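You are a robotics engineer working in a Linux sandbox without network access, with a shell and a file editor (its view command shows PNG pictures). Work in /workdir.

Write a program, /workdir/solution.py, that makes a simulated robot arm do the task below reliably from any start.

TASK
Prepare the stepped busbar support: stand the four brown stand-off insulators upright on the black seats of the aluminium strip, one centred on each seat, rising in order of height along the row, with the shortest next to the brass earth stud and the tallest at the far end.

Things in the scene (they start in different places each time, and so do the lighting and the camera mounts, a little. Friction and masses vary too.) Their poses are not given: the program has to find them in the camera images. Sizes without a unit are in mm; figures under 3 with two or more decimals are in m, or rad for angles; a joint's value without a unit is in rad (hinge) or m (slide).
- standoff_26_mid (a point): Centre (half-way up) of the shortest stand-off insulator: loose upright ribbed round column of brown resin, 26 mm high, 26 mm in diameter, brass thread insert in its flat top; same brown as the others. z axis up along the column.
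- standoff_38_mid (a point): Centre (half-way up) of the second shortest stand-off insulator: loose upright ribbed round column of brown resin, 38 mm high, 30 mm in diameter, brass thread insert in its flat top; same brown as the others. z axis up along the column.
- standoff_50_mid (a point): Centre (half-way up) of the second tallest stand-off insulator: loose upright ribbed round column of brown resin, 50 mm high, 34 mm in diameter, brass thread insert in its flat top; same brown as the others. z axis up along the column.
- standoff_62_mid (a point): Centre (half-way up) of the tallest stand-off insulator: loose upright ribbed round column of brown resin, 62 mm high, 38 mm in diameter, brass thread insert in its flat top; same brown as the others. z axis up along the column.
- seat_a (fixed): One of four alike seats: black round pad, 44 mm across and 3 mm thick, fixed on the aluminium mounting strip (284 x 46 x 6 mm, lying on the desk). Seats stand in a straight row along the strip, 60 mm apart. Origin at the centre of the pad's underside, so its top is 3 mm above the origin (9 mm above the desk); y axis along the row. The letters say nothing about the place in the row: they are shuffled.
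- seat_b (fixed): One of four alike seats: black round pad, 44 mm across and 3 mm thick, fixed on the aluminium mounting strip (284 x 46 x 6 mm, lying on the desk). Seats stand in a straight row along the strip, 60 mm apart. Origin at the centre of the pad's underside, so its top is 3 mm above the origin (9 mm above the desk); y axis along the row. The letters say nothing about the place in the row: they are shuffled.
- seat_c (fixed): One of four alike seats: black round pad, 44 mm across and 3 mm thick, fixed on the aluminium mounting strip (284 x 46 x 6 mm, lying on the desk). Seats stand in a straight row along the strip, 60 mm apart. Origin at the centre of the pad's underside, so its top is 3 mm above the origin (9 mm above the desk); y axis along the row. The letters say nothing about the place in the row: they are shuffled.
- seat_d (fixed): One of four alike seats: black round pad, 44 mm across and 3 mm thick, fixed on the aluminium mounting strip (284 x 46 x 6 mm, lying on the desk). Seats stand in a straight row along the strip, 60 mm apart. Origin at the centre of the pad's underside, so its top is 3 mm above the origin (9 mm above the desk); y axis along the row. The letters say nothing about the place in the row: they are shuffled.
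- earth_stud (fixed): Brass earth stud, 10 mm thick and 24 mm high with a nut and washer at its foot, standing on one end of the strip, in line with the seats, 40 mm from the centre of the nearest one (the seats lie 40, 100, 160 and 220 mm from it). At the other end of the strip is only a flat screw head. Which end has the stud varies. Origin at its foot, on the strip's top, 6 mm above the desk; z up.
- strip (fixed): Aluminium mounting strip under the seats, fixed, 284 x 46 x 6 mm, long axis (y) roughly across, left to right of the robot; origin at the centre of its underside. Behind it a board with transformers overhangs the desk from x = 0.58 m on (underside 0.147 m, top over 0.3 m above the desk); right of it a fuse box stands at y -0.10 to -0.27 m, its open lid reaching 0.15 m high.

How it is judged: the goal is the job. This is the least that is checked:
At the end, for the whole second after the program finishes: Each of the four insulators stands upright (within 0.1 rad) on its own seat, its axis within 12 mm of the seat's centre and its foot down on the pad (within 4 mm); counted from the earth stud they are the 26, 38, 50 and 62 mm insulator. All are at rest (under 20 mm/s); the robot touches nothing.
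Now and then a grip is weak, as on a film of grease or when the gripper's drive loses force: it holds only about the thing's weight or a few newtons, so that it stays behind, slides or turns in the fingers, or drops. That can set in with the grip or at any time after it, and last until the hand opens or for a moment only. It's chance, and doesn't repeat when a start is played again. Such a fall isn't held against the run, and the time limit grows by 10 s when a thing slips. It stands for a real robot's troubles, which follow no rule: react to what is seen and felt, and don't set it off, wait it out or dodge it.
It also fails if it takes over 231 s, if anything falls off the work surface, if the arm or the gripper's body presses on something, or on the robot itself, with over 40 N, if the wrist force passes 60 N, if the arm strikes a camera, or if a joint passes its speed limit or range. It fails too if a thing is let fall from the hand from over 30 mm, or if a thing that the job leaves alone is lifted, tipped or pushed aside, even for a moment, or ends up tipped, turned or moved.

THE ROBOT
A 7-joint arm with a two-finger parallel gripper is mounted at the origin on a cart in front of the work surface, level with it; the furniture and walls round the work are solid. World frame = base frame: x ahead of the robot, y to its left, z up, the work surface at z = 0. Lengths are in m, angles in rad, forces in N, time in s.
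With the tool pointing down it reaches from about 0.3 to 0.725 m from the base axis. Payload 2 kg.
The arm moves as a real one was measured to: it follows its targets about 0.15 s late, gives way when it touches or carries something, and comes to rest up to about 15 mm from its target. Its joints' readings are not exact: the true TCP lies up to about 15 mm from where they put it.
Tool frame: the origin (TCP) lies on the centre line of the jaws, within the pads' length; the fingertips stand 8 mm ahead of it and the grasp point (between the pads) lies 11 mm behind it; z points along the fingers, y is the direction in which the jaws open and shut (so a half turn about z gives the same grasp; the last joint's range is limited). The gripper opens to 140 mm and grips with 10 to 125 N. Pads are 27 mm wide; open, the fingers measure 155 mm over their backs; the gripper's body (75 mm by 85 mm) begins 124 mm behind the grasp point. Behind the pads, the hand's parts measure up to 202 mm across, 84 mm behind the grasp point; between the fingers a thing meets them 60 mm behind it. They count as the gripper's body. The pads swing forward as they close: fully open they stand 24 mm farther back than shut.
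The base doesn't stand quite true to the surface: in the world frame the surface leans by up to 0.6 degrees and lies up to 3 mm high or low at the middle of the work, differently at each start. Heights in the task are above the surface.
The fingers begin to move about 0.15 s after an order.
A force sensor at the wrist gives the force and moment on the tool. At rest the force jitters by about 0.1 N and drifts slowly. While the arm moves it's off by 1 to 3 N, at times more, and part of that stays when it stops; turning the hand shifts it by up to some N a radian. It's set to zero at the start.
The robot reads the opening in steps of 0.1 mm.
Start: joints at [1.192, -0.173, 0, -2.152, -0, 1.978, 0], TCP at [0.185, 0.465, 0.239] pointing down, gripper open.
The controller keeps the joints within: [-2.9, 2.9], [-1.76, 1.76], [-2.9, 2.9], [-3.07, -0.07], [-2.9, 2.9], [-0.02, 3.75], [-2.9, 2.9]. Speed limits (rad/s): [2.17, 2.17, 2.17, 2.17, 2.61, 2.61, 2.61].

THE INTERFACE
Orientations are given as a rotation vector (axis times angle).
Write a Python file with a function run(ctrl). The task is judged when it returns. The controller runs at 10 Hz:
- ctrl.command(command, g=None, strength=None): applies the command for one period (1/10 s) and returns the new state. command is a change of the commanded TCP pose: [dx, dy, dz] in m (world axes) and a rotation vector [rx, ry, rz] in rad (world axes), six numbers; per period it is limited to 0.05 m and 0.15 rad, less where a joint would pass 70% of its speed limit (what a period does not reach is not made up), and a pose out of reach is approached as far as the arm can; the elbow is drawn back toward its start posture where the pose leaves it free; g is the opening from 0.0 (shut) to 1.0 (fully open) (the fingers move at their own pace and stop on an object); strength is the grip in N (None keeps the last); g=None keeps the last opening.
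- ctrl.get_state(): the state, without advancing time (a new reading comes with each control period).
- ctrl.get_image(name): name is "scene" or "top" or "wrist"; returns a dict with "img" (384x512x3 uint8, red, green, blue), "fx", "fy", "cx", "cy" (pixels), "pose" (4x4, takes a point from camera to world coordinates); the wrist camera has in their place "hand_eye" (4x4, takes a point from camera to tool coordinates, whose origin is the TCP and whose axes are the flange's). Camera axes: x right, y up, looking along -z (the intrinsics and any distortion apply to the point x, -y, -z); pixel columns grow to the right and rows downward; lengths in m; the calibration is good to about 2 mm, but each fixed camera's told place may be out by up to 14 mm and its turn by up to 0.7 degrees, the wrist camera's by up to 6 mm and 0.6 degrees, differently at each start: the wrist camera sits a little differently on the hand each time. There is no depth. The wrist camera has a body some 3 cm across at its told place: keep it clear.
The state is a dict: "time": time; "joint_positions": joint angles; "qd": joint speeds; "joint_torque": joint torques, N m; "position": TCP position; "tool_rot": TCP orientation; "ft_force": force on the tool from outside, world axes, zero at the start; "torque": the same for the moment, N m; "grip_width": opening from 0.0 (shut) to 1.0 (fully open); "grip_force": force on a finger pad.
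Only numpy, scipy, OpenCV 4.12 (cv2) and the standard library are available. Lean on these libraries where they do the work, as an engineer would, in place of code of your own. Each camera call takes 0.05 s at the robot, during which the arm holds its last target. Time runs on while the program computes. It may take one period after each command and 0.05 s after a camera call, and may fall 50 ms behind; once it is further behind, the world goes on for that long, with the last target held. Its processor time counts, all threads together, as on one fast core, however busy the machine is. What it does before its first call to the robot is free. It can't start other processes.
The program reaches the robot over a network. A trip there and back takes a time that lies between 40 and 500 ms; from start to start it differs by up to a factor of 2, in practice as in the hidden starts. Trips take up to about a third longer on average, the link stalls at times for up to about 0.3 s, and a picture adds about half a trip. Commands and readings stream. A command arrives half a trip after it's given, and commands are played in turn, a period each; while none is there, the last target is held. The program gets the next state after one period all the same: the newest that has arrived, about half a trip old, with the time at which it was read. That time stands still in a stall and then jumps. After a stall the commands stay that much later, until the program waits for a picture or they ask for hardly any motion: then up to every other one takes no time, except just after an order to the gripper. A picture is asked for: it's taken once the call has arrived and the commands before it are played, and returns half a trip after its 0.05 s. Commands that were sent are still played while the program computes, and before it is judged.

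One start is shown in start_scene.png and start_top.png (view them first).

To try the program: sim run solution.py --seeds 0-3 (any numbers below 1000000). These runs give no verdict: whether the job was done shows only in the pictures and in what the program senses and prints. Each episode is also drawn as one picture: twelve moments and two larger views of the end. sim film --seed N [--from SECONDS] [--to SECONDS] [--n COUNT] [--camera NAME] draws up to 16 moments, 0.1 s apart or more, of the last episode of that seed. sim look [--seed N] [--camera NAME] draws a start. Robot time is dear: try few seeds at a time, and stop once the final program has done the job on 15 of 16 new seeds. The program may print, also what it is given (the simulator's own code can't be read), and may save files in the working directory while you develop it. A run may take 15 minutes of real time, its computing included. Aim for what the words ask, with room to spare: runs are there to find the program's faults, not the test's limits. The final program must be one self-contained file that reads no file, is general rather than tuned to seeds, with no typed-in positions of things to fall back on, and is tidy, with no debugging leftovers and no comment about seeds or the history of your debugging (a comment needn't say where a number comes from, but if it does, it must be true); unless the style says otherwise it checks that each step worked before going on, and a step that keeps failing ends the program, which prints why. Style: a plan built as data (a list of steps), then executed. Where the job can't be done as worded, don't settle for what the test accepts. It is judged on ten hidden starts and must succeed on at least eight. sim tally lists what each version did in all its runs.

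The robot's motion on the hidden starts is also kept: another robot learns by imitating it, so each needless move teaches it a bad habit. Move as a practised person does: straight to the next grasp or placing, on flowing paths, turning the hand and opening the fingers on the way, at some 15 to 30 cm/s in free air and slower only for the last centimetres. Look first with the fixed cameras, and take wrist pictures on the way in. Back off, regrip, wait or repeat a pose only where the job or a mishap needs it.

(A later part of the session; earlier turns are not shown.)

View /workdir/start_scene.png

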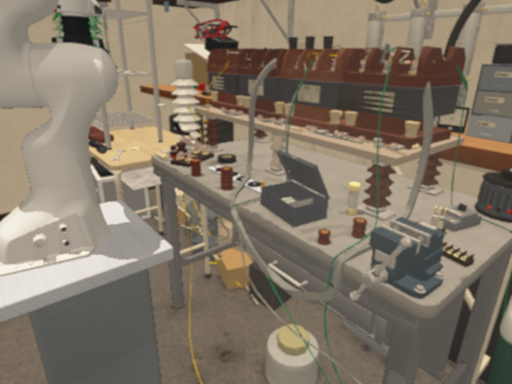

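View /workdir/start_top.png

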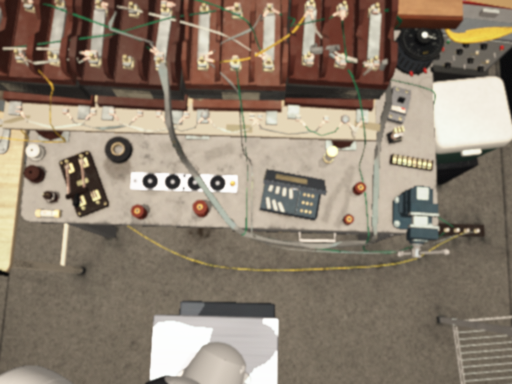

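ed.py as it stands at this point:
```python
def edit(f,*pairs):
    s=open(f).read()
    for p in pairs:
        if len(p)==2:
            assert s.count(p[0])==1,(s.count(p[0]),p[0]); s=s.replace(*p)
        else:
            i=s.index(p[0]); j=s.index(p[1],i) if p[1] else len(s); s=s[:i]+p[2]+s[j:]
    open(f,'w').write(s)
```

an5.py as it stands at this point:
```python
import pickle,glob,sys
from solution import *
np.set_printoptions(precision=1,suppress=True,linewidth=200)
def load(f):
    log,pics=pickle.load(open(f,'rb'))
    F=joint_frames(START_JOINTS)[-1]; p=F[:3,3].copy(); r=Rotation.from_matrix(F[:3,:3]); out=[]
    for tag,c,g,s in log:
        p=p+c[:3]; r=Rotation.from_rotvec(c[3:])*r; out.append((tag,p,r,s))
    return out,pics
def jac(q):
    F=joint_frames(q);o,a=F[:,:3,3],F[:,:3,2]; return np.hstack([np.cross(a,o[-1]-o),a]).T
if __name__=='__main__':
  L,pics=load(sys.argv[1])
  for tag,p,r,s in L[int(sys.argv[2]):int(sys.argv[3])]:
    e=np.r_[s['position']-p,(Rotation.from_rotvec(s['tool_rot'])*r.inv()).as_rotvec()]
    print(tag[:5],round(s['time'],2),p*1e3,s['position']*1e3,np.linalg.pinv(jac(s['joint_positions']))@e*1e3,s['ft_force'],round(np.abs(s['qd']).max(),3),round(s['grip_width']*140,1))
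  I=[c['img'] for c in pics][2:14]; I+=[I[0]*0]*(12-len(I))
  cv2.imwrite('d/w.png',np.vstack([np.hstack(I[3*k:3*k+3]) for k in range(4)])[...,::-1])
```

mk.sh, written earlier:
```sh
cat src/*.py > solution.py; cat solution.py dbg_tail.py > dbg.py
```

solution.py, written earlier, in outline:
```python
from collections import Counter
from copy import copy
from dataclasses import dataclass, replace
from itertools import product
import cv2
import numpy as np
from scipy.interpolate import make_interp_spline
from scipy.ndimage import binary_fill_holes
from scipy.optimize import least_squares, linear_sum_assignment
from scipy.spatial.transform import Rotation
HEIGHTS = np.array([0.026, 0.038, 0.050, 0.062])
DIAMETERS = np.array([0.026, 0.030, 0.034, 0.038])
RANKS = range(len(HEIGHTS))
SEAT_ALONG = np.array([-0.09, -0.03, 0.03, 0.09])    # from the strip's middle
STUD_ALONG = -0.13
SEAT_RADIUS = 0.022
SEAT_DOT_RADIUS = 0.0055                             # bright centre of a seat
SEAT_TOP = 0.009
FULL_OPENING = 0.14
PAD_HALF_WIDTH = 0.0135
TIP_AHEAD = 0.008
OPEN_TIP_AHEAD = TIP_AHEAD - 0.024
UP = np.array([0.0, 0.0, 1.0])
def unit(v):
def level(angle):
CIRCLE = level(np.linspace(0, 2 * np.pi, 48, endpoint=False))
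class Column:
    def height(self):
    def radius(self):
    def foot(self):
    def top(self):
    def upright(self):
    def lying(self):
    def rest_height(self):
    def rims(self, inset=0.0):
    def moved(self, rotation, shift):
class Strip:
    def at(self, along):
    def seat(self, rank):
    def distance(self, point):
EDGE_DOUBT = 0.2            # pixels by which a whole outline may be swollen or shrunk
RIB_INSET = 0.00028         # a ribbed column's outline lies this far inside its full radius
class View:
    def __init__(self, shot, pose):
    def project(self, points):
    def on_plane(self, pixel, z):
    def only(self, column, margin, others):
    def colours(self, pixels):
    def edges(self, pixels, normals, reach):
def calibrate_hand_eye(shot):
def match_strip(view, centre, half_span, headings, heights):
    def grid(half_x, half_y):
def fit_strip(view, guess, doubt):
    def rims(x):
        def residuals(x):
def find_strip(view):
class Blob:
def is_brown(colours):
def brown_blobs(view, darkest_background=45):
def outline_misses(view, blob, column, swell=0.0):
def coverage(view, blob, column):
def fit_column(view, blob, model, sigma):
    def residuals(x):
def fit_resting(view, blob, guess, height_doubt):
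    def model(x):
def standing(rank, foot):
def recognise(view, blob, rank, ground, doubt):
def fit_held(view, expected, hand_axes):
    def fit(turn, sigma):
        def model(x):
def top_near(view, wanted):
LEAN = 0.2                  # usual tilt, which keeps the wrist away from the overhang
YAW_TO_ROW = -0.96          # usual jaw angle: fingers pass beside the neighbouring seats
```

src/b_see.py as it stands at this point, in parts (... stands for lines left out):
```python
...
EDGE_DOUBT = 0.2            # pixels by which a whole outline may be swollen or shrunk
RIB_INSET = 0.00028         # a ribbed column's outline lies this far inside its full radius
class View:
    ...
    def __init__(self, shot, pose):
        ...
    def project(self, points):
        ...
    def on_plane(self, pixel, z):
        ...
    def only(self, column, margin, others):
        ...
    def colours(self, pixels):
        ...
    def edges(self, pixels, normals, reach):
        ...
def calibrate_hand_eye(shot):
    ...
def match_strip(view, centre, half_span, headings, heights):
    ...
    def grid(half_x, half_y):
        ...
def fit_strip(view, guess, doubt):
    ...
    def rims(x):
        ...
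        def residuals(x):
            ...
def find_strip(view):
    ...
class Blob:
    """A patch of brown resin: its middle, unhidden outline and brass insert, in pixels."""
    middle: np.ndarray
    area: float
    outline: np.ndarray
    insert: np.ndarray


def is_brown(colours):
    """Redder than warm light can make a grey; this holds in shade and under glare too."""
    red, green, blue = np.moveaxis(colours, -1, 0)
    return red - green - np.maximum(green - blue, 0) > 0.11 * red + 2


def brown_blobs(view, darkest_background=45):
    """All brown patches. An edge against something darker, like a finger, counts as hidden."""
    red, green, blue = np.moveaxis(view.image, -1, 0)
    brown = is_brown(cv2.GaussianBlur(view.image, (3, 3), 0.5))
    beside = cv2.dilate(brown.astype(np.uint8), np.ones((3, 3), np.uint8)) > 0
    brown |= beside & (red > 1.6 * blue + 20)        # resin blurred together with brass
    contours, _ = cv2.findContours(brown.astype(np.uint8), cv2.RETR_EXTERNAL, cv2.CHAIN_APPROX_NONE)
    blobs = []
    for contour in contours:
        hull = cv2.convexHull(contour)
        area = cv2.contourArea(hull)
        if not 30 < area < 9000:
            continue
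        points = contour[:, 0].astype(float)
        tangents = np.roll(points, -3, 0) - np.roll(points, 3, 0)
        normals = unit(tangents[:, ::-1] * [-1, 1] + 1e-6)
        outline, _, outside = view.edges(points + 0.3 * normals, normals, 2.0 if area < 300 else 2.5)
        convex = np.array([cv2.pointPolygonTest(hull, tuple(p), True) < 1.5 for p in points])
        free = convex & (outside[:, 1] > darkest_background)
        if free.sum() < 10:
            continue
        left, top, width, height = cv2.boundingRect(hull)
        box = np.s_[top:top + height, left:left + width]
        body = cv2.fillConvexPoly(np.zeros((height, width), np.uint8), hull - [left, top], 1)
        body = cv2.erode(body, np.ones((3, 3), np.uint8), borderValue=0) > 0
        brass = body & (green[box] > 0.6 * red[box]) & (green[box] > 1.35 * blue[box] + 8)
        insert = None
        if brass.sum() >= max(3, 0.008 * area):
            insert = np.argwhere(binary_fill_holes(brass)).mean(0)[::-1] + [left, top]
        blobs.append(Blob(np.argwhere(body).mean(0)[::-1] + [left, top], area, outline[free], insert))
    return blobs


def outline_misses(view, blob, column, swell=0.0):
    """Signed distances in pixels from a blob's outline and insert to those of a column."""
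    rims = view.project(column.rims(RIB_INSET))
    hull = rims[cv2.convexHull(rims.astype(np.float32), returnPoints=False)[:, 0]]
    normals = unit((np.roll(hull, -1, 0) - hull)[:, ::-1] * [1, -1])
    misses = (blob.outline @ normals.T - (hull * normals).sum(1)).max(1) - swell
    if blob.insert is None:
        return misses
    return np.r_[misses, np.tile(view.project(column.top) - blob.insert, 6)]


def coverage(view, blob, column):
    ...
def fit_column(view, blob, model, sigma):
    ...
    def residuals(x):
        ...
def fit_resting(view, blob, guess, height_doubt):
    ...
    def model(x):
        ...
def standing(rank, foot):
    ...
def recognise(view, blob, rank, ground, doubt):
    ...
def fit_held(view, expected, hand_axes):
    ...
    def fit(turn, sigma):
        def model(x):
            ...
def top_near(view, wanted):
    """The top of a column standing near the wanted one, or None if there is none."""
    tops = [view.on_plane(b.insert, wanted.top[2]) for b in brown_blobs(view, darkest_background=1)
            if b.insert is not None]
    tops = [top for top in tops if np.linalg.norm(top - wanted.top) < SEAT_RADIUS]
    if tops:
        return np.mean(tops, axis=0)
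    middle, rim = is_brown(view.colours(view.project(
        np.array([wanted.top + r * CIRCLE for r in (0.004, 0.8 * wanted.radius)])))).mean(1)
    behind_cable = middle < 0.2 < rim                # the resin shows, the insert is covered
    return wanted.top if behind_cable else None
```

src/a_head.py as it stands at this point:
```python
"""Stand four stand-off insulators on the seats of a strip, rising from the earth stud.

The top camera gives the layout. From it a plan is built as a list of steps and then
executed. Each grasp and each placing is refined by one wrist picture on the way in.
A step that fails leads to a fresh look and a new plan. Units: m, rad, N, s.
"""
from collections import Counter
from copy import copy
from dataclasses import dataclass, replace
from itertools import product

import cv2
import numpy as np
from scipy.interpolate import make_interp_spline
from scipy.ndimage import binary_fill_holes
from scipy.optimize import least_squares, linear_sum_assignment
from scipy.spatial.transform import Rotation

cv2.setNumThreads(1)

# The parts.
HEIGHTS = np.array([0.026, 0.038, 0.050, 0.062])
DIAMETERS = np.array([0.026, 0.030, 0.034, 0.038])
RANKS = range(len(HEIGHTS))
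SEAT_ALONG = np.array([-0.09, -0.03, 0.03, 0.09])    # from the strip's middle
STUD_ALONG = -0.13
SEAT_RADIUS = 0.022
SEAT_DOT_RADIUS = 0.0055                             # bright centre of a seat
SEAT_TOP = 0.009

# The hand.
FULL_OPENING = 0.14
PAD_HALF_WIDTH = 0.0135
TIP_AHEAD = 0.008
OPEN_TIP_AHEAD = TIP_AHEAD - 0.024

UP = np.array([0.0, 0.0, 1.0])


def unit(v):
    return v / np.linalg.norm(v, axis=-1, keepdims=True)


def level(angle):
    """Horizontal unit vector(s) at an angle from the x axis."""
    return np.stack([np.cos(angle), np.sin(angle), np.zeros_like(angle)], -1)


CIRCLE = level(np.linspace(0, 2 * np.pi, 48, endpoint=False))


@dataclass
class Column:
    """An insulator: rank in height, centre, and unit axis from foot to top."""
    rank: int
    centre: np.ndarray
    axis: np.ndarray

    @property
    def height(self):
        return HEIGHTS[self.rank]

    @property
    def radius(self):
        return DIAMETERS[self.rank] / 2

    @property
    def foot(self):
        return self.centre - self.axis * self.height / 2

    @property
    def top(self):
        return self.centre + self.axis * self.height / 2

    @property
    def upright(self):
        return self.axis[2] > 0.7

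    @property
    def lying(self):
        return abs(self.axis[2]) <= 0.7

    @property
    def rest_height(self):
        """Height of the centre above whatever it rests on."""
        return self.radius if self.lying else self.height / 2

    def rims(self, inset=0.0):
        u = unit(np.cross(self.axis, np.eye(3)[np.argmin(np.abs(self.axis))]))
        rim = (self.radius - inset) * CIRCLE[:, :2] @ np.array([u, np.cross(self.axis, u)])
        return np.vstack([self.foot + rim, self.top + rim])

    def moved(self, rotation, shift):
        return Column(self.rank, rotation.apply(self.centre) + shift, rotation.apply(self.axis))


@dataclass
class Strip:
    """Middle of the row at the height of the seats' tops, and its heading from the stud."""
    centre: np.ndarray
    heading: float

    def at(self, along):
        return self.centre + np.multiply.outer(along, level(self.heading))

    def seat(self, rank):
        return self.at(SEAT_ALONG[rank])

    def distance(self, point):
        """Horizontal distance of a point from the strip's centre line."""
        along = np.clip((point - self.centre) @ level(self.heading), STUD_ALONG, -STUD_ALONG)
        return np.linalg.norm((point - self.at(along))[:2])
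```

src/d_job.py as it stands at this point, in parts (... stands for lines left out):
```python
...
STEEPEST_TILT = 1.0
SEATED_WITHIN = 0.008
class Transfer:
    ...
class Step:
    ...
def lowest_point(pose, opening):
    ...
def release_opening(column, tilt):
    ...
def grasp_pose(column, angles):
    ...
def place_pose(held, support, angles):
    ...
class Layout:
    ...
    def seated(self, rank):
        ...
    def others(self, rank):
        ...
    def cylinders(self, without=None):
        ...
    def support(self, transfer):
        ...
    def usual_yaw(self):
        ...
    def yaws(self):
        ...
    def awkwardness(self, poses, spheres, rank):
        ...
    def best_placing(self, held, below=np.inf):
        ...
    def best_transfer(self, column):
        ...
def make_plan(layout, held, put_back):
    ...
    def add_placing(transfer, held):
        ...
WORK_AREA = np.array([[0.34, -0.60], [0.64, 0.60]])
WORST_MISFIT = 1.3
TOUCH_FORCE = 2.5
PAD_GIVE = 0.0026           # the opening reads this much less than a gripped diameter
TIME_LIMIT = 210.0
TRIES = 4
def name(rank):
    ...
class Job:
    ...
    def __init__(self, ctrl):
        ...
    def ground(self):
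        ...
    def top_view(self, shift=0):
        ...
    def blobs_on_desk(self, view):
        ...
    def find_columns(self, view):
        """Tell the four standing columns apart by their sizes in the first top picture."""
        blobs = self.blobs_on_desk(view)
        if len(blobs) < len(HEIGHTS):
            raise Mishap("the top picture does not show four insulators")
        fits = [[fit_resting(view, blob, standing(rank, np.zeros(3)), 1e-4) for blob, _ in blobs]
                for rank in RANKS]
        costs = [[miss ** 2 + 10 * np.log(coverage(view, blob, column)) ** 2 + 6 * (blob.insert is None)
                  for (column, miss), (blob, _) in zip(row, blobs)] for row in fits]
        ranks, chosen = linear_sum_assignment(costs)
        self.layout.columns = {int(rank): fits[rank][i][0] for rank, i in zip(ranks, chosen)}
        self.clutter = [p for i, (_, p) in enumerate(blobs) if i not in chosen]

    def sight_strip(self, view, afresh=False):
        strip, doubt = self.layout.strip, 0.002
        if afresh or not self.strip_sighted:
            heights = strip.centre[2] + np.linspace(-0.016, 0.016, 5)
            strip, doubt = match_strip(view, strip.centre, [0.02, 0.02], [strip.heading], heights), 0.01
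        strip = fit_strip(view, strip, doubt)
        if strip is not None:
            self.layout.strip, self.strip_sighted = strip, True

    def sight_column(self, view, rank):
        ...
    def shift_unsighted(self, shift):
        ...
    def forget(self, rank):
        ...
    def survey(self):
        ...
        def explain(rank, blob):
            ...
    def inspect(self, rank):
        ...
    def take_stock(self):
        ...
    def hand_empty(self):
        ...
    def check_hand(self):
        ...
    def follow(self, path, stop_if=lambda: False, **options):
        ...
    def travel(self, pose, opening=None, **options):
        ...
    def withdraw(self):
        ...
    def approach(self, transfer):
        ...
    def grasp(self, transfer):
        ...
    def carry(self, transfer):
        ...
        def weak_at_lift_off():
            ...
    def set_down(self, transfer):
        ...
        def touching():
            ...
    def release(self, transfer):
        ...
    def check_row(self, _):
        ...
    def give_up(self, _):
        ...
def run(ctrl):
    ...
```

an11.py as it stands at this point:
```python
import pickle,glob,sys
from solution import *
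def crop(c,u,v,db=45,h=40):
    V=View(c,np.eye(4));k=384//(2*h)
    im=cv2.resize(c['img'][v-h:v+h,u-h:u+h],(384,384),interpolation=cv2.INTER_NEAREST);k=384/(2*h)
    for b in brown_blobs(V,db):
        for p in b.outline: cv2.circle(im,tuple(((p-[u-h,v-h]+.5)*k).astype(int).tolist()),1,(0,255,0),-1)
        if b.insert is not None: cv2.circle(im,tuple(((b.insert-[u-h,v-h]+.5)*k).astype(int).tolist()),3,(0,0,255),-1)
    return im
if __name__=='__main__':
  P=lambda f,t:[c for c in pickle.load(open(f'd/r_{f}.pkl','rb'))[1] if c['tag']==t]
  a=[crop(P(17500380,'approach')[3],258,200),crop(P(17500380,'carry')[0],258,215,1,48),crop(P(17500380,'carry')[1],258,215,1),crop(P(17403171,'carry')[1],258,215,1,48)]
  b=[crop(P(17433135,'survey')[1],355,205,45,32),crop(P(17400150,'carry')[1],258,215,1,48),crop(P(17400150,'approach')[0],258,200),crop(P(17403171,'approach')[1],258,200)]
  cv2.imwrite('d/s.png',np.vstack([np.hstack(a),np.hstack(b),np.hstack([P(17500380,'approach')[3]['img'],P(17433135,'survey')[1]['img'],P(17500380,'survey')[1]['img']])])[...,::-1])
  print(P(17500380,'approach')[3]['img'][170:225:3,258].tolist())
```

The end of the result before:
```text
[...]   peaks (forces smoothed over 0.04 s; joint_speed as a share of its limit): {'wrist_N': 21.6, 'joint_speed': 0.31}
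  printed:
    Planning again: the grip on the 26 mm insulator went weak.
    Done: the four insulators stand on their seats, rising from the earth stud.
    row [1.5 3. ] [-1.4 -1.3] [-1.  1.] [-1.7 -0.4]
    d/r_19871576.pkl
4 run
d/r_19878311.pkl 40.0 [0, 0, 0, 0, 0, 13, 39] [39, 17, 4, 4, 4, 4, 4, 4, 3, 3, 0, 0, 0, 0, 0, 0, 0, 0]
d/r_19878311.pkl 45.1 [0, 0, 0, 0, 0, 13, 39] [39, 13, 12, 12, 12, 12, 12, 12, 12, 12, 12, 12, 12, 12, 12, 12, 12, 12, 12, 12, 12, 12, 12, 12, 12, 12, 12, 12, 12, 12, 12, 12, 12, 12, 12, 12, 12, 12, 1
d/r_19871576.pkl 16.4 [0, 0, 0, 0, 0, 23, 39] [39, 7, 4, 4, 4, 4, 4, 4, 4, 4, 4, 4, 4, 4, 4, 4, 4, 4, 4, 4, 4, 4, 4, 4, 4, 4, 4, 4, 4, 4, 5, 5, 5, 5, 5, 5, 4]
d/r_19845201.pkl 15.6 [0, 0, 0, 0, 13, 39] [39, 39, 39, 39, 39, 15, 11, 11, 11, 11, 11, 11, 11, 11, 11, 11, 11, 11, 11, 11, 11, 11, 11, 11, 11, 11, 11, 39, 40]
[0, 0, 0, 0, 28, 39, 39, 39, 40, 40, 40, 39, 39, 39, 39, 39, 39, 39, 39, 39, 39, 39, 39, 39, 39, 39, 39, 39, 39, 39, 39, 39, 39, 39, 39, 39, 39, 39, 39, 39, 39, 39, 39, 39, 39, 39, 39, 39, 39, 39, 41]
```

```bash
cd /workdir; cat > an17.py <<'E'
import pickle,glob,itertools
from solution import *
from an11 import crop
tops=[pickle.load(open(f,'rb'))['top'] for f in sorted(glob.glob('d/g_*'))]+[pickle.load(open(f,'rb'))[1][0] for f in sorted(glob.glob('d/r_1[789]*'))]
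I=[];o=[]
for c in tops:
    v=View(c,c['pose']);B=[b for b in brown_blobs(v) if .34<(p:=v.on_plane(b.middle,.02))[0]<.64 and abs(p[1])<.6]
    F=[[fit_resting(v,b,standing(k,np.zeros(3)),1e-4) for b in B] for k in range(4)]
    C=np.array([[m**2+min(3,10*np.log(coverage(v,b,k))**2)+8*(b.insert is None) for (k,m),b in zip(r,B)] for r in F])
    S=sorted((C[range(4),p].sum(),p) for p in itertools.permutations(range(len(B)),4))
    print([int(B[i].area) for i in S[0][1]],all(-.45<F[0][i][0].centre[1]<.28 and F[0][i][0].centre[0]<.54 for i in S[0][1])*1,round(S[1][0]-S[0][0],1),end=' | ')
    b=B[S[0][1][0]];I.append((b.area,crop(c,*b.middle.astype(int),45,12),c['img'][int(b.middle[1])-2,int(b.middle[0])-7:int(b.middle[0])+9].tolist()))
I.sort(key=lambda x:x[0]);print();print(I[0][2]);print(I[1][2])
cv2.imwrite('d/s.png',np.hstack([i[1] for i in I[:4]])[...,::-1])
E
python3 an17.py
```

View /workdir/d/s.png

```text
[71, 115, 157, 175] 1 2.6 | [66, 95, 154, 205] 1 1.5 | [66, 112, 152, 209] 1 3.1 | [66, 90, 147, 216] 1 1.7 | [63, 103, 142, 215] 1 2.3 | [63, 100, 156, 206] 1 1.7 | [65, 103, 155, 181] 1 1.7 | [69, 105, 142, 204] 1 1.6 | [69, 103, 150, 182] 1 2.4 | [68, 106, 159, 180] 1 2.3 | [71, 101, 145, 180] 1 2.1 | [79, 116, 140, 228] 1 3.1 | [67, 100, 126, 171] 1 0.2 | [66, 112, 152, 209] 1 3.1 | [71, 115, 157, 175] 1 2.6 | [66, 95, 154, 205] 1 1.5 | [66, 90, 147, 216] 1 1.7 | [69, 105, 142, 204] 1 1.6 | [63, 100, 156, 206] 1 1.7 | [63, 103, 142, 215] 1 2.3 | [65, 103, 155, 181] 1 1.7 | [69, 103, 150, 182] 1 2.4 | [68, 106, 159, 180] 1 2.3 | [68, 106, 159, 180] 1 2.3 | [71, 101, 145, 180] 1 2.1 | [61, 109, 146, 180] 1 1.6 | [79, 116, 140, 228] 1 3.1 | [61, 109, 146, 180] 1 1.6 | [67, 105, 146, 172] 1 1.8 | [79, 116, 140, 228] 1 3.1 | [81, 112, 151, 226] 1 2.7 | [34, 99, 153, 197] 1 1.5 | [43, 104, 147, 182] 1 1.1 | [66, 99, 155, 211] 1 2.3 | [69, 86, 118, 228] 1 0.1 | [75, 101, 153, 202] 1 3.0 | [47, 109, 144, 185] 1 1.5 | [69, 105, 146, 185] 1 2.6 | [66, 92, 147, 202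] 1 2.2 | [67, 100, 126, 171] 1 0.2 | [75, 109, 146, 206] 1 2.5 | 
[[233, 228, 213], [231, 225, 209], [215, 206, 190], [178, 170, 156], [135, 126, 114], [122, 95, 84], [157, 99, 83], [196, 130, 99], [219, 176, 119], [224, 207, 137], [209, 206, 145], [197, 197, 145], [212, 201, 141], [222, 191, 127], [217, 164, 120], [213, 164, 140]]
[[227, 220, 204], [227, 220, 204], [222, 215, 200], [205, 198, 183], [173, 159, 146], [150, 114, 101], [160, 99, 76], [182, 128, 80], [204, 173, 100], [216, 199, 118], [223, 209, 123], [225, 202, 114], [207, 165, 96], [191, 139, 107], [198, 166, 150], [198, 182, 167]]
```

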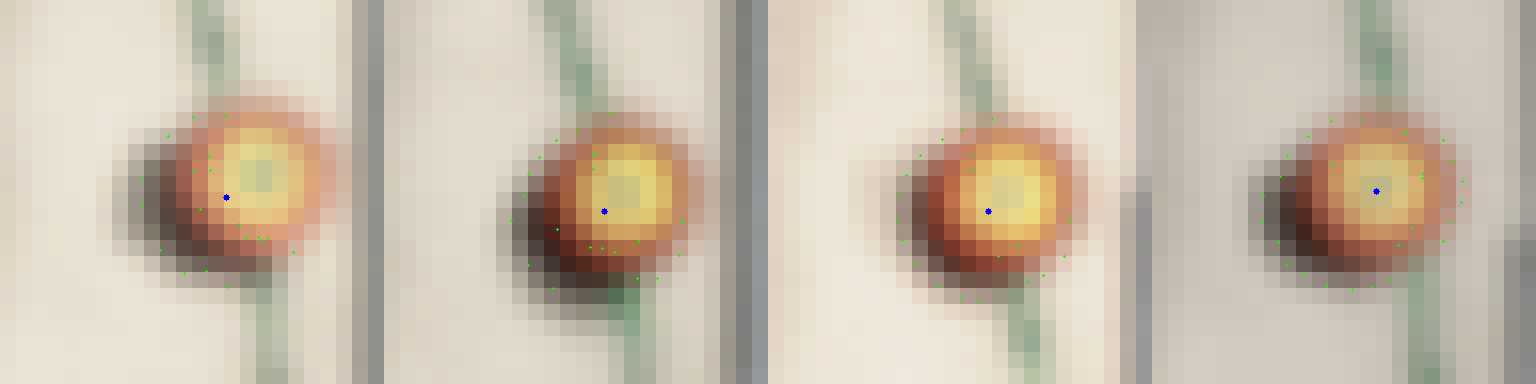

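```bash
cd /workdir; python3 - <<'E'
from ed import edit
edit('src/b_see.py',("    beside = cv2.dilate","    contours, _",'''    orange = red - blue > 0.27 * red + 10            # resin blurred together with brass
    from_afar = view.eye[2] > 0.8                    # then a whole top may look like that
    brown = binary_dilation(brown, iterations=10 if from_afar else 1, mask=orange)
'''))
edit('src/a_head.py',("import binary_fill_holes","import binary_dilation, binary_fill_holes"))
edit('src/d_job.py',("        costs = [[miss ** 2 + 10","        ranks, chosen",'''        costs = [[miss ** 2 + min(3, 15 * np.log(coverage(view, blob, column)) ** 2)
                  + 8 * (blob.insert is None) for (column, miss), (blob, _) in zip(row, blobs)]
                 for row in fits]
'''))
E
sh mk.sh; sed -i 's/min(3,10/min(3,15/' an17.py; sed -i "s/View(c,np.eye(4))/View(c,c.get('pose',np.eye(4)))/" an11.py
sed -i 's/round(S\[1\]\[0\]-S\[0\]\[0\],1),/round(S[1][0]-S[0][0],1),round(min(s for s,p in S if set(p)!=set(S[0][1]))-S[0][0],1),/' an17.py; python3 an17.py | head -1; sed -i "s/d\/r_17\*/d\/r_19*/" an12.py; python3 an12.py | grep pkl
```

```text
[71, 115, 158, 175] 1 2.6 6.7 | [70, 97, 156, 209] 1 1.0 4.2 | [66, 112, 152, 209] 1 2.9 6.3 | [67, 90, 147, 216] 1 0.5 4.5 | [66, 103, 142, 215] 1 1.2 5.2 | [67, 100, 156, 206] 1 0.8 4.9 | [65, 103, 155, 181] 1 0.6 5.0 | [69, 105, 142, 204] 1 0.4 5.4 | [76, 104, 153, 188] 1 2.3 7.2 | [68, 106, 159, 180] 1 1.6 5.7 | [71, 101, 145, 180] 1 1.1 5.4 | [79, 116, 140, 228] 1 2.7 7.1 | [67, 126, 171, 100] 1 0.6 4.3 | [66, 112, 152, 209] 1 2.9 6.3 | [71, 115, 158, 175] 1 2.6 6.7 | [70, 97, 156, 209] 1 1.0 4.2 | [67, 90, 147, 216] 1 0.5 4.5 | [69, 105, 142, 204] 1 0.4 5.4 | [67, 100, 156, 206] 1 0.8 4.9 | [66, 103, 142, 215] 1 1.2 5.2 | [65, 103, 155, 181] 1 0.6 5.0 | [76, 104, 153, 188] 1 2.3 7.2 | [68, 106, 159, 180] 1 1.6 5.7 | [68, 106, 159, 180] 1 1.6 5.7 | [71, 101, 145, 180] 1 1.1 5.4 | [67, 109, 146, 180] 1 1.2 4.7 | [79, 116,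 140, 228] 1 2.7 7.1 | [67, 109, 146, 180] 1 1.2 4.7 | [67, 106, 146, 172] 1 0.7 3.1 | [79, 116, 140, 228] 1 2.7 7.1 | [81, 112, 151, 226] 1 2.4 7.1 | [67, 99, 153, 197] 1 0.5 6.2 | [59, 104, 147, 182] 1 0.8 3.8 | [66, 99, 155, 211] 1 1.6 7.4 | [69, 118, 202, 228] 0 0.2 0.2 | [75, 101, 153, 202] 1 2.7 7.3 | [64, 109, 144, 185] 1 1.6 3.9 | [69, 105, 146, 185] 1 1.7 5.7 | [66, 92, 147, 203] 1 1.2 9.7 | [67, 126, 171, 100] 1 0.6 4.3 | [75, 110, 146, 206] 1 2.0 6.4 | 
d/r_19079328.pkl [2.6 2.8 1.8 3.2] g[[-2,-2],[2,1]] r[[0,-1],[1,0]] g[[-1,-4],[3,-9]] r[[1,-3],[3,-4]] g[[-1,0],[0,-1]] r[[0,-1],[2,-4]] g[[-2,0],[-1,0]] r[[-1,-2],[1,-1]]
d/r_19082947.pkl [2.5 4.8 2.7 3.2] g[[-2,-3],[2,-7]] r[[0,-2],[1,-1]] g[[-3,-3],[0,-4]] r[[0,-2],[1,-4]] g[[-2,0],[0,-1]] r[[-1,-2],[1,-4]] g[[-1,0],[1,0]] r[[-1,-1],[1,-1]]
d/r_19083367.pkl [3.5 5.6 2.9 5.6] g[[-1,-3],[3,-1]] r[[0,-1],[0,0]] g[[-2,-5],[2,-10]] r[[0,-3],[2,-4]] g[[-1,0],[0,-1]] r[[0,-1],[1,-4]] g[[-1,0],[1,1]] r[[-1,-1],[1,-1]]
d/r_19092071.pkl [3.  2.5 2.1 1.7] g[[-4,-2],[0,2]] r[[-1,-1],[-1,1]] g[[-1,-3],[2,-6]] r[[0,-3],[2,-5]] g[[-2,0],[0,0]] r[[0,-1],[2,-3]] g[[0,-1],[2,-1]] r[[-1,-1],[2,-1]]
d/r_19840885.pkl [3.5 2.6 2.7 3.4] g[[-2,-3],[2,-5]] r[[0,-1],[-2,4]] g[[-1,-3],[2,0]] r[[0,-1],[2,-3]] g[[-2,0],[0,-1]] r[[-1,-1],[1,-3]] g[[-2,0],[0,0]] r[[-1,-1],[1,-2]]
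d/r_19845201.pkl [3.6 2.6 3.6 3.8] g[[-1,-2],[2,0]] r[[0,-1],[-1,1]] g[[-1,-4],[3,-3]] r[[0,-1],[1,-3]] g[[-3,1],[-1,1]] r[[-1,-2],[1,-4]] g[[-1,0],[1,1]] r[[0,-1],[1,-2]]
d/r_19871576.pkl [3.5 2.9 3.3 3.3 2.3] g[[-2,-2],[3,1]] r[[0,0],[-1,3]] g[[-1,-2],[3,-4]] r[[0,-1],[2,0]] g[[-1,-3],[2,-5]] r[[0,-2],[1,-4]] g[[-3,1],[-2,0]] r[[-1,-2],[1,-4]] g[[-1,0],[1,0]] r[[0,-1],[1,-1]]
d/r_19878311.pkl [4.1 2.7 4.5 2.9 2.6] g[[-1,-3],[3,-3]] r[[-1,-1],[-2,2]] g[[-1,-4],[4,-10]] r[[1,-3],[3,-4]] g[[-2,1],[-1,1]] r[[-1,-1],[1,-4]] g[[-1,0],[1,0]] g[[0,1],[2,1]] r[[0,-1],[2,-1]]
```

```bash
cd /workdir; python3 - <<'E'
from ed import edit
edit('src/d_job.py',("        blobs = self.blobs_on_desk(view)\n        if len(blobs) <","    def sight_strip",'''        def fit(blob, rank):
            return fit_resting(view, blob, standing(rank, np.zeros(3)), 1e-4)

        def unlikeness(blob):
            return min(fit(blob, rank)[1] for rank in RANKS) + (blob.insert is None)

        blobs = sorted(self.blobs_on_desk(view), key=lambda placed: unlikeness(placed[0]))
        if len(blobs) < len(RANKS):
            raise Mishap("the top picture does not show four insulators")
        by_size = sorted((blob for blob, _ in blobs[:len(RANKS)]), key=lambda blob: blob.area)
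        self.layout.columns = {rank: fit(blob, rank)[0] for rank, blob in zip(RANKS, by_size)}
        self.clutter = [position for _, position in blobs[len(RANKS):]]

'''))
E
sh mk.sh; python3 - <<'E'
import pickle,glob
from solution import *
tops=[pickle.load(open(f,'rb'))['top'] for f in sorted(glob.glob('d/g_*'))]+[pickle.load(open(f,'rb'))[1][0] for f in sorted(glob.glob('d/r_1[89]*'))]
seen=set()
for c in tops:
    if c['pose'][0,3] in seen: continue
    seen.add(c['pose'][0,3])
    v=View(c,c['pose']);B=[b for b in brown_blobs(v) if .34<(p:=v.on_plane(b.middle,.02))[0]<.64 and abs(p[1])<.6]
    U=sorted([(min(fit_resting(v,b,standing(k,np.zeros(3)),1e-4)[1] for k in range(4))+(b.insert is None),b.area,coverage(v,b,fit_resting(v,b,standing(2,np.zeros(3)),1e-4)[0])) for b in B])
    A=sorted(U[:4],key=lambda u:u[1]);print(round(U[3][0],1),round(U[4][0],1),[int(u[1]) for u in A],[round(u[2],2) for u in A])
E
```

```text
0.4 1.9 [71, 115, 158, 175] [0.37, 0.61, 0.78, 1.04]
0.3 1.9 [70, 97, 156, 209] [0.35, 0.56, 0.81, 1.11]
0.4 1.9 [66, 112, 152, 209] [0.39, 0.62, 0.82, 1.09]
0.3 1.9 [67, 90, 147, 216] [0.35, 0.55, 0.77, 1.15]
0.4 1.8 [66, 103, 142, 215] [0.36, 0.55, 0.85, 1.09]
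0.2 1.8 [67, 100, 156, 206] [0.35, 0.56, 0.76, 1.05]
0.3 1.8 [65, 103, 155, 181] [0.36, 0.55, 0.84, 1.09]
0.3 1.9 [69, 105, 142, 204] [0.35, 0.52, 0.81, 1.05]
0.2 1.9 [76, 104, 153, 188] [0.39, 0.56, 0.82, 1.13]
0.4 1.9 [68, 106, 159, 180] [0.36, 0.59, 0.8, 1.06]
0.3 1.8 [71, 101, 145, 180] [0.39, 0.53, 0.8, 1.09]
0.3 1.9 [79, 116, 140, 228] [0.4, 0.58, 0.8, 1.11]
0.8 1.9 [67, 100, 126, 171] [0.35, 0.6, 0.63, 0.9]
0.3 1.8 [67, 109, 146, 180] [0.35, 0.57, 0.78, 1.05]
0.3 2.1 [67, 106, 146, 172] [0.35, 0.53, 0.77, 1.0]
0.4 2.0 [81, 112, 151, 226] [0.4, 0.56, 0.83, 1.11]
0.5 2.1 [67, 99, 153, 197] [0.33, 0.57, 0.79, 1.0]
0.7 1.9 [59, 104, 147, 182] [0.31, 0.55, 0.78, 1.09]
0.4 2.1 [66, 99, 155, 211] [0.37, 0.61, 0.85, 1.13]
1.0 1.8 [69, 86, 118, 228] [0.42, 0.44, 0.63, 1.21]
0.3 1.8 [75, 101, 153, 202] [0.41, 0.59, 0.79, 1.1]
0.3 1.8 [64, 109, 144, 185] [0.34, 0.59, 0.78, 1.13]
0.4 1.9 [69, 105, 146, 185] [0.38, 0.55, 0.75, 1.07]
0.4 1.3 [66, 92, 147, 203] [0.37, 0.56, 0.78, 1.12]
0.4 1.9 [75, 110, 146, 206] [0.4, 0.55, 0.84, 1.05]
```

```bash
cd /workdir; python3 - <<'E'
import ast,re
s=open('solution.py').read()
names=set(re.findall(r'^\s*(?:def|class) (\w+)',s,re.M))|set(re.findall(r'\b[A-Z][A-Z_]{2,}\b',s))|{a.name for n in ast.walk(ast.parse(s)) if isinstance(n,ast.ImportFrom) for a in n.names}
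print('unused',[n for n in names if len(re.findall(r'\b'+n+r'\b',s))<2], re.findall(r'seed|pickle|open\(',s))
E
sim run solution.py --seeds 2000-2007 | grep -v printed
```

```text
unused ['RETR_EXTERNAL', 'BORDER_REPLICATE', 'CHAIN_APPROX_NONE', 'TCP', 'TM_CCORR', 'INTER_LINEAR'] []
seed 2000: ran (77.9 s, 6.07 s of it while the program computed)
  peaks (forces smoothed over 0.04 s; joint_speed as a share of its limit): {'wrist_N': 7.51, 'joint_speed': 0.35}
    Planning again: the 50 mm insulator is not where it was expected.
    Planning again: the 50 mm insulator is not where it was expected.
    Planning again: the 50 mm insulator is not where it was expected.
    Planning again: the 26 mm insulator is not where it was expected.
    Planning again: the 26 mm insulator is not where it was expected.
    Planning again: the 26 mm insulator is not where it was expected.
    Giving up: the 26 mm insulator is not where it was expected.
seed 2001: ran (51.71 s, 0.5 s of it while the program computed)
  peaks (forces smoothed over 0.04 s; joint_speed as a share of its limit): {'wrist_N': 12.36, 'joint_speed': 0.34}
    Done: the four insulators stand on their seats, rising from the earth stud.
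seed 2002: ran (48.64 s, 0.49 s of it while the program computed)
  peaks (forces smoothed over 0.04 s; joint_speed as a share of its limit): {'wrist_N': 11.27, 'joint_speed': 0.34}
    Done: the four insulators stand on their seats, rising from the earth stud.
seed 2003: ran (48.3 s, 0.47 s of it while the program computed)
  peaks (forces smoothed over 0.04 s; joint_speed as a share of its limit): {'wrist_N': 10.53, 'joint_speed': 0.33}
    Done: the four insulators stand on their seats, rising from the earth stud.
seed 2004: ran (56.08 s, 0.36 s of it while the program computed)
  peaks (forces smoothed over 0.04 s; joint_speed as a share of its limit): {'wrist_N': 8.06, 'joint_speed': 0.31}
    Planning again: the grip on the 62 mm insulator went weak.
    Done: the four insulators stand on their seats, rising from the earth stud.
seed 2005: ran (47.55 s, 0.45 s of it while the program computed)
  peaks (forces smoothed over 0.04 s; joint_speed as a share of its limit): {'wrist_N': 6.81, 'joint_speed': 0.33}
    Done: the four insulators stand on their seats, rising from the earth stud.
seed 2006: ran (61.93 s, 0.37 s of it while the program computed)
  peaks (forces smoothed over 0.04 s; joint_speed as a share of its limit): {'wrist_N': 7.37, 'joint_speed': 0.32}
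    Planning again: the grip on the 62 mm insulator went weak.
    Planning again: the 62 mm insulator slipped out of the fingers.
    Planning again: the 62 mm insulator slipped out of the fingers.
    Done: the four insulators stand on their seats, rising from the earth stud.
seed 2007: ran (51.42 s, 0.45 s of it while the program computed)
  peaks (forces smoothed over 0.04 s; joint_speed as a share of its limit): {'wrist_N': 9.39, 'joint_speed': 0.32}
    Done: the four insulators stand on their seats, rising from the earth stud.
seed 2000 drawn, picture: /workdir/pics/film_62_2000.png
seed 2001 drawn, picture: /workdir/pics/film_62_2001.png
seed 2002 drawn, picture: /workdir/pics/film_62_2002.png
seed 2003 drawn, picture: /workdir/pics/film_62_2003.png
seed 2004 drawn, picture: /workdir/pics/film_62_2004.png
seed 2005 drawn, picture: /workdir/pics/film_62_2005.png
seed 2006 drawn, picture: /workdir/pics/film_62_2006.png
seed 2007 drawn, picture: /workdir/pics/film_62_2007.png
8 run
```

```bash
cd /workdir; sed 's/^TRIES = 4/TRIES = 2/' dbg.py > dbg2.py; sim run dbg2.py --seeds 2000 | cut -c1-250; python3 - <<'E'
import pickle,glob,os
from solution import *
from an11 import crop
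f=max(glob.glob('d/r_*'),key=os.path.getmtime);P=pickle.load(open(f,'rb'))[1]
A=[c for c in P if c['tag']=='approach']
cv2.imwrite('d/s.png',np.hstack([P[0]['img'],A[-1]['img'],crop(A[-1],258,195,45,48)])[...,::-1]);print(A[-1]['img'][150:230:3,258].tolist())
E
```

View /workdir/d/s.png

```text
seed 2000: ran (17.14 s, 1.57 s of it while the program computed)
  peaks (forces smoothed over 0.04 s; joint_speed as a share of its limit): {'wrist_N': 1.77, 'joint_speed': 0.29}
  printed:
    Planning again: the 50 mm insulator is not where it was expected.
     10.1 survey [(0, ([ 421.2, -349. ,    9.5]), ([0., 0., 1.])), (1, ([ 495.2, -400.7,   15.5]), ([0., 0., 1.])), (3, ([419.1, 164.3,  27.5]), ([0., 0., 1.])), (2, ([432.5,  29.8,  31.6]), ([0., 0., 1.]))]
    Giving up: the 50 mm insulator is not where it was expected.
    d/r_20347430.pkl
seed 2000 drawn, picture: /workdir/pics/film_63_2000.png
1 run
[[144, 128, 107], [147, 128, 108], [114, 82, 67], [114, 81, 68], [119, 84, 68], [118, 88, 71], [129, 95, 78], [131, 97, 80], [134, 99, 81], [180, 136, 95], [159, 130, 100], [139, 121, 104], [164, 135, 107], [180, 137, 102], [153, 120, 98], [156, 120, 99], [224, 201, 172], [240, 230, 203], [246, 234, 211], [245, 233, 210], [245, 232, 207], [244, 232, 206], [246, 234, 210], [247, 237, 214], [248, 238, 215], [248, 237, 215], [247, 237, 215]]
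```

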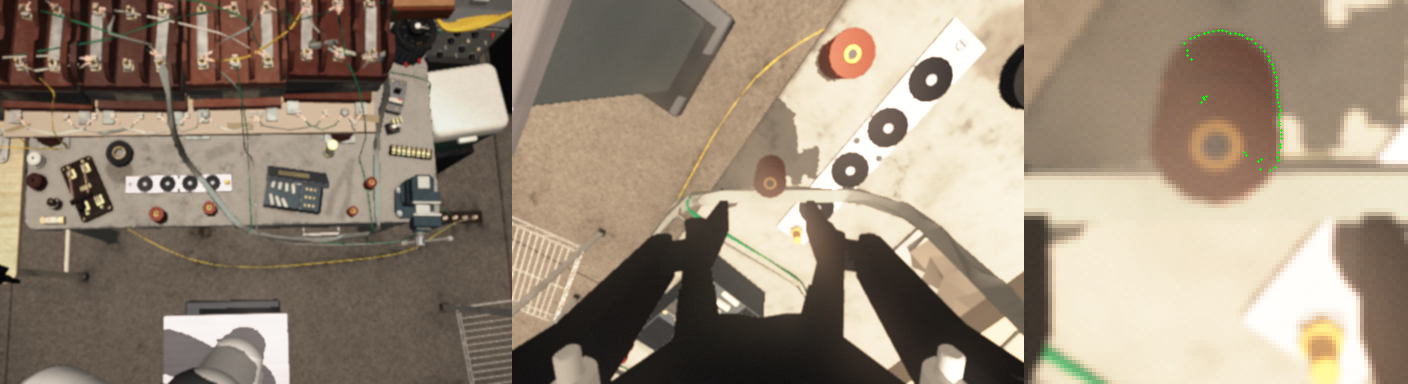

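```bash
cd /workdir; python3 - <<'E'
from ed import edit
edit('src/b_see.py',("def is_brown(","def outline_misses",'''def is_brown(colours, strictness):
    """Redder than warm light can make a grey; this holds in shade too."""
    red, green, blue = np.moveaxis(colours, -1, 0)
    return red - green - np.maximum(green - blue, 0) > strictness * (red - 45) + 7


def brown_contours(view):
    """Outlines of brown patches. Haze on the lens calls for a lenient colour test, whose
    result is used wherever it is a solid shape, not one that leaks into the background."""
    smooth = cv2.GaussianBlur(view.image, (3, 3), 0.7)
    red, _, blue = np.moveaxis(view.image, -1, 0)
    orange = red - blue > 0.27 * red + 10            # resin blurred together with brass
    spread = 10 if view.eye[2] > 0.8 else 1          # from afar a whole top may look like that
    kept = []
    for strictness, solidity in ((0.03, 0.92), (0.07, 0.9), (0.11, 0)):
        mask = binary_dilation(is_brown(smooth, strictness), iterations=spread, mask=orange)
        mask = mask.astype(np.uint8)
        cv2.drawContours(mask, kept, -1, 0, cv2.FILLED)
        for contour in cv2.findContours(mask, cv2.RETR_EXTERNAL, cv2.CHAIN_APPROX_NONE)[0]:
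            area = cv2.contourArea(cv2.convexHull(contour))
            if 25 < area < 9000 and cv2.contourArea(contour) >= solidity * area:
                kept.append(contour)
    return kept


def brown_blobs(view, darkest_background=45):
    """All brown patches. An edge against something darker, like a finger, counts as hidden."""
    blobs = []
    for contour in brown_contours(view):
        hull = cv2.convexHull(contour)
        area = cv2.contourArea(hull)
        points = contour[:, 0].astype(float)
        tangents = np.roll(points, -3, 0) - np.roll(points, 3, 0)
        normals = unit(tangents[:, ::-1] * [-1, 1] + 1e-6)
        outline, _, outside = view.edges(points, normals, 2.0 if area < 300 else 2.5)
        convex = np.array([cv2.pointPolygonTest(hull, tuple(p), True) < 1.5 for p in points])
        free = convex & (outside[:, 1] > darkest_background)
        left, top, width, height = cv2.boundingRect(hull)
        body = cv2.fillConvexPoly(np.zeros((height, width), np.uint8), hull - [left, top], 1)
        body = cv2.erode(body, np.ones((3, 3), np.uint8), borderValue=0) > 0
        if free.sum() < 10 or not body.any():
            continue
        red, green, blue = np.moveaxis(view.image[top:top + height, left:left + width], -1, 0)
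        brass = body & (green > 1.25 * blue + 8) & (red - green < 1.5 * (green - blue)) & (red > green)
        insert = None
        if brass.sum() >= max(3, 0.008 * area):
            insert = np.argwhere(binary_fill_holes(brass)).mean(0)[::-1] + [left, top]
        blobs.append(Blob(np.argwhere(body).mean(0)[::-1] + [left, top], area, outline[free], insert))
    return blobs


'''),
("    middle, rim = is_brown(","    behind_cable",'''    rings = np.array([wanted.top + r * CIRCLE for r in (0.004, 0.8 * wanted.radius)])
    middle, rim = is_brown(view.colours(view.project(rings)), 0.05).mean(1)
'''),("behind_cable = middle < 0.2 < rim                # the resin shows, the insert is covered","veiled = middle < 0.2 < rim                      # resin shows; a cable or haze hides the insert"),("if behind_cable","if veiled"))
E
sh mk.sh; cat > an18.py <<'E'
from an5 import *
from an11 import crop
import multiprocessing as mp
def haze(c,u,v,a):
    im=c['img'].astype('f4');y,x=np.mgrid[:384,:512];w=(a*np.exp(-((x-u)**2+(y-v)**2)/2/45**2))[...,None]
    return dict(c,img=np.clip(im*(1-w)+w*np.array([255,228,190])+np.random.randn(384,512,3)*w*2,0,255).astype('u1'))
def one(f):
    pics=pickle.load(open(f,'rb'))[1];he=calibrate_hand_eye(pics[1]);out=f[4:12]
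    def V(c):
        T=np.eye(4);T[:3,:3]=Rotation.from_rotvec(c['s']['tool_rot']).as_matrix();T[:3,3]=c['s']['position']; return View(c,T@he)
    for a in (0,.4):
        m=[]
        for c in [c for c in pics if c['tag'] in('approach','inspect')][:5]:
            v=V(haze(c,235,205,a));k=int(round((c['s']['grip_width']*140-56)/4))
            r=[recognise(v,b,k,.002,.004) for b in brown_blobs(v) if np.linalg.norm(b.middle-[258,195])<55]
            if not r: m.append('--');continue
            col,e=min(r,key=lambda x:x[1]);m.append(f"{e:.1f}"+('' if col.upright else 'L' if col.lying else 'I'))
        out+=' | '+' '.join(m)
    for a in (0,.3):
        c=haze(pics[0],355,200,a);v=View(c,c['pose']);B=[b for b in brown_blobs(v) if .34<(p:=v.on_plane(b.middle,.02))[0]<.64 and abs(p[1])<.6]
        U=sorted([(min(fit_resting(v,b,standing(k,np.zeros(3)),1e-4)[1] for k in range(4))+(b.insert is None),int(b.area),b.middle[0]) for b in B])
        out+=f" | {U[3][0]:.1f} {U[4][0]:.1f} {[u[1] for u in sorted(U[:4],key=lambda u:u[2])]}"
    return out
print('\n'.join(mp.Pool(4).map(one,sorted(glob.glob('d/r_*'))[2:])))
E
OMP_NUM_THREADS=1 python3 an18.py
```

```text
17020622 | 0.5 0.5 0.3 0.7 | 0.3 0.4 0.2 0.3 | 0.4 1.8 [168, 77, 125, 234] | 0.4 1.8 [168, 77, 108, 206]
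17020941 | 0.3 0.4 0.2 0.2 | 0.2 0.2 0.1 0.2 | 0.4 1.9 [130, 196, 83, 179] | 0.4 1.9 [130, 197, 68, 153]
17025872 | 0.3 0.2 0.2 0.2 | 0.3 0.2 0.2 0.2 | 0.4 1.8 [215, 118, 166, 80] | 0.6 1.8 [215, 118, 141, 65]
17028045 | 0.3 0.6 0.3 0.2 | 0.4 0.5 0.3 0.2 | 0.3 1.5 [240, 116, 171, 81] | 0.5 1.5 [240, 116, 143, 67]
17400150 | 0.4 0.6 0.3 0.2 | 0.4 0.5 0.3 0.2 | 0.3 1.8 [226, 157, 85, 121] | 0.7 1.8 [226, 157, 65, 97]
17403171 | 0.3 0.4 0.2 0.3 | 0.2 0.3 0.1 0.2 | 0.2 1.8 [223, 116, 82, 177] | 0.3 1.8 [223, 116, 65, 161]
17405632 | 0.4 0.3 0.2 0.2 | 0.3 0.3 0.3 0.2 | 0.4 1.8 [83, 165, 118, 231] | 0.4 1.8 [83, 165, 104, 214]
17433135 | 0.4 -- 0.2 0.6 0.4 | 0.3 -- 0.1 0.3 0.3 | 0.4 1.9 [177, 218, 89, 119] | 0.7 1.9 [177, 218, 65, 91]
17484810 | 0.4 0.4 0.2 0.3 | 0.3 0.4 0.1 0.2 | 0.3 1.8 [176, 213, 121, 86] | 0.3 1.8 [176, 213, 105, 77]
17500380 | 0.3 0.3 0.2 0.3 0.3 | 0.3 0.2 0.3 0.3 0.3 | 0.4 1.8 [125, 206, 82, 173] | 0.6 1.8 [125, 206, 65, 157]
18330193 | 0.3 0.2 0.2 0.4I 0.3 | 0.3 0.2 0.3 1.0L 0.3 | 0.4 1.8 [125, 206, 82, 173] | 0.5 1.8 [125, 206, 67, 154]
18347398 | 0.3 0.4 0.2 0.2L 0.2L | 0.2 0.3 0.2 0.2L 0.2L | 0.4 1.8 [173, 205, 81, 119] | 0.7 1.8 [173, 205, 68, 100]
18364831 | 0.5 0.3 0.4L 0.5L 0.3 | 0.5 0.3 0.4L 0.5L 3.3L | 0.3 1.8 [124, 206, 165, 80] | 0.6 1.8 [124, 206, 139, 63]
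18440532 | 0.5 -- 0.9L 0.6L 0.3 | 0.5 -- 0.6L 0.4L 0.4 | 0.2 1.7 [94, 158, 136, 253] | 0.3 1.7 [94, 158, 113, 215]
18664577 | 0.5 0.3 0.3 0.2 | 0.5 0.3 0.2 0.2 | 0.3 1.8 [124, 206, 165, 80] | 0.7 1.8 [124, 206, 138, 62]
18664697 | 0.4 0.3 0.2 0.3L 0.2 | 0.4 0.3 0.2 1.4L 0.2 | 0.4 2.0 [162, 196, 79, 116] | 0.8 2.0 [162, 196, 61, 95]
18687557 | 0.5 0.3 0.5 0.3L 0.2 | 0.5 0.3 0.4 0.3L 0.2 | 0.2 1.7 [94, 158, 136, 253] | 0.3 1.7 [94, 158, 114, 216]
18717980 | 0.3 0.2 0.5L 0.4L 0.4L | 0.3 0.2 3.0L 3.5L 3.1L | 0.3 2.0 [95, 175, 135, 248] | 0.4 2.0 [95, 175, 110, 215]
18772662 | 0.3 0.5 0.4 3.6L 0.4 | 2.2 0.5 0.3 3.8L 2.5L | 0.5 2.4 [179, 117, 221, 77] | 1.1 2.4 [179, 117, 185, 60]
18778241 | 0.4 0.4 0.4 0.3 0.3 | 2.6 3.2L 0.4 2.0 1.9L | 0.6 1.8 [163, 196, 110, 75] | 1.0 1.8 [163, 196, 101, 56]
19079328 | 0.3 0.3 0.2 0.4 | 0.3 0.3 0.2 0.3 | 0.5 2.0 [169, 116, 84, 229] | 0.7 2.0 [169, 116, 62, 196]
19082947 | 0.2 0.5 0.3 0.3 | 0.2 0.5 0.3 0.3 | 0.4 1.8 [252, 78, 141, 103] | 0.8 1.8 [252, 78, 104, 80]
19083367 | 0.4 0.6 0.3 0.5 | 0.3 0.5 0.2 0.4 | 0.4 1.8 [227, 114, 87, 163] | 0.4 1.8 [227, 114, 67, 150]
19092071 | 0.3 0.3 0.2 0.2 | 0.3 0.2 0.2 0.2 | 0.4 1.7 [130, 208, 171, 78] | 0.4 1.7 [130, 206, 147, 63]
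19840885 | 0.3 0.3 0.2 0.4 | 0.4 0.2 0.2 0.3 | 0.3 1.8 [79, 207, 124, 168] | 0.7 1.8 [79, 207, 102, 129]
19845201 | 0.4 0.3 0.4 0.4 | 0.3 0.2 0.3 0.3 | 0.3 1.3 [81, 107, 219, 165] | 0.5 1.3 [81, 107, 188, 139]
19871576 | 0.4 0.3 0.3 0.3 0.2 | 0.4 0.3 0.3 0.3 0.2 | 0.9 1.8 [85, 109, 200, 150] | 0.8 1.8 [85, 109, 156, 124]
19878311 | 0.4 0.3 0.5 0.3 0.2 | 0.4 0.3 0.4 0.3 0.3 | 0.3 1.6 [87, 168, 226, 122] | 0.6 1.6 [87, 168, 193, 101]
20347430 | 0.2 0.3 | 5.0 -- | 0.3 1.8 [225, 159, 83, 112] | 0.5 1.8 [225, 159, 64, 98]
```

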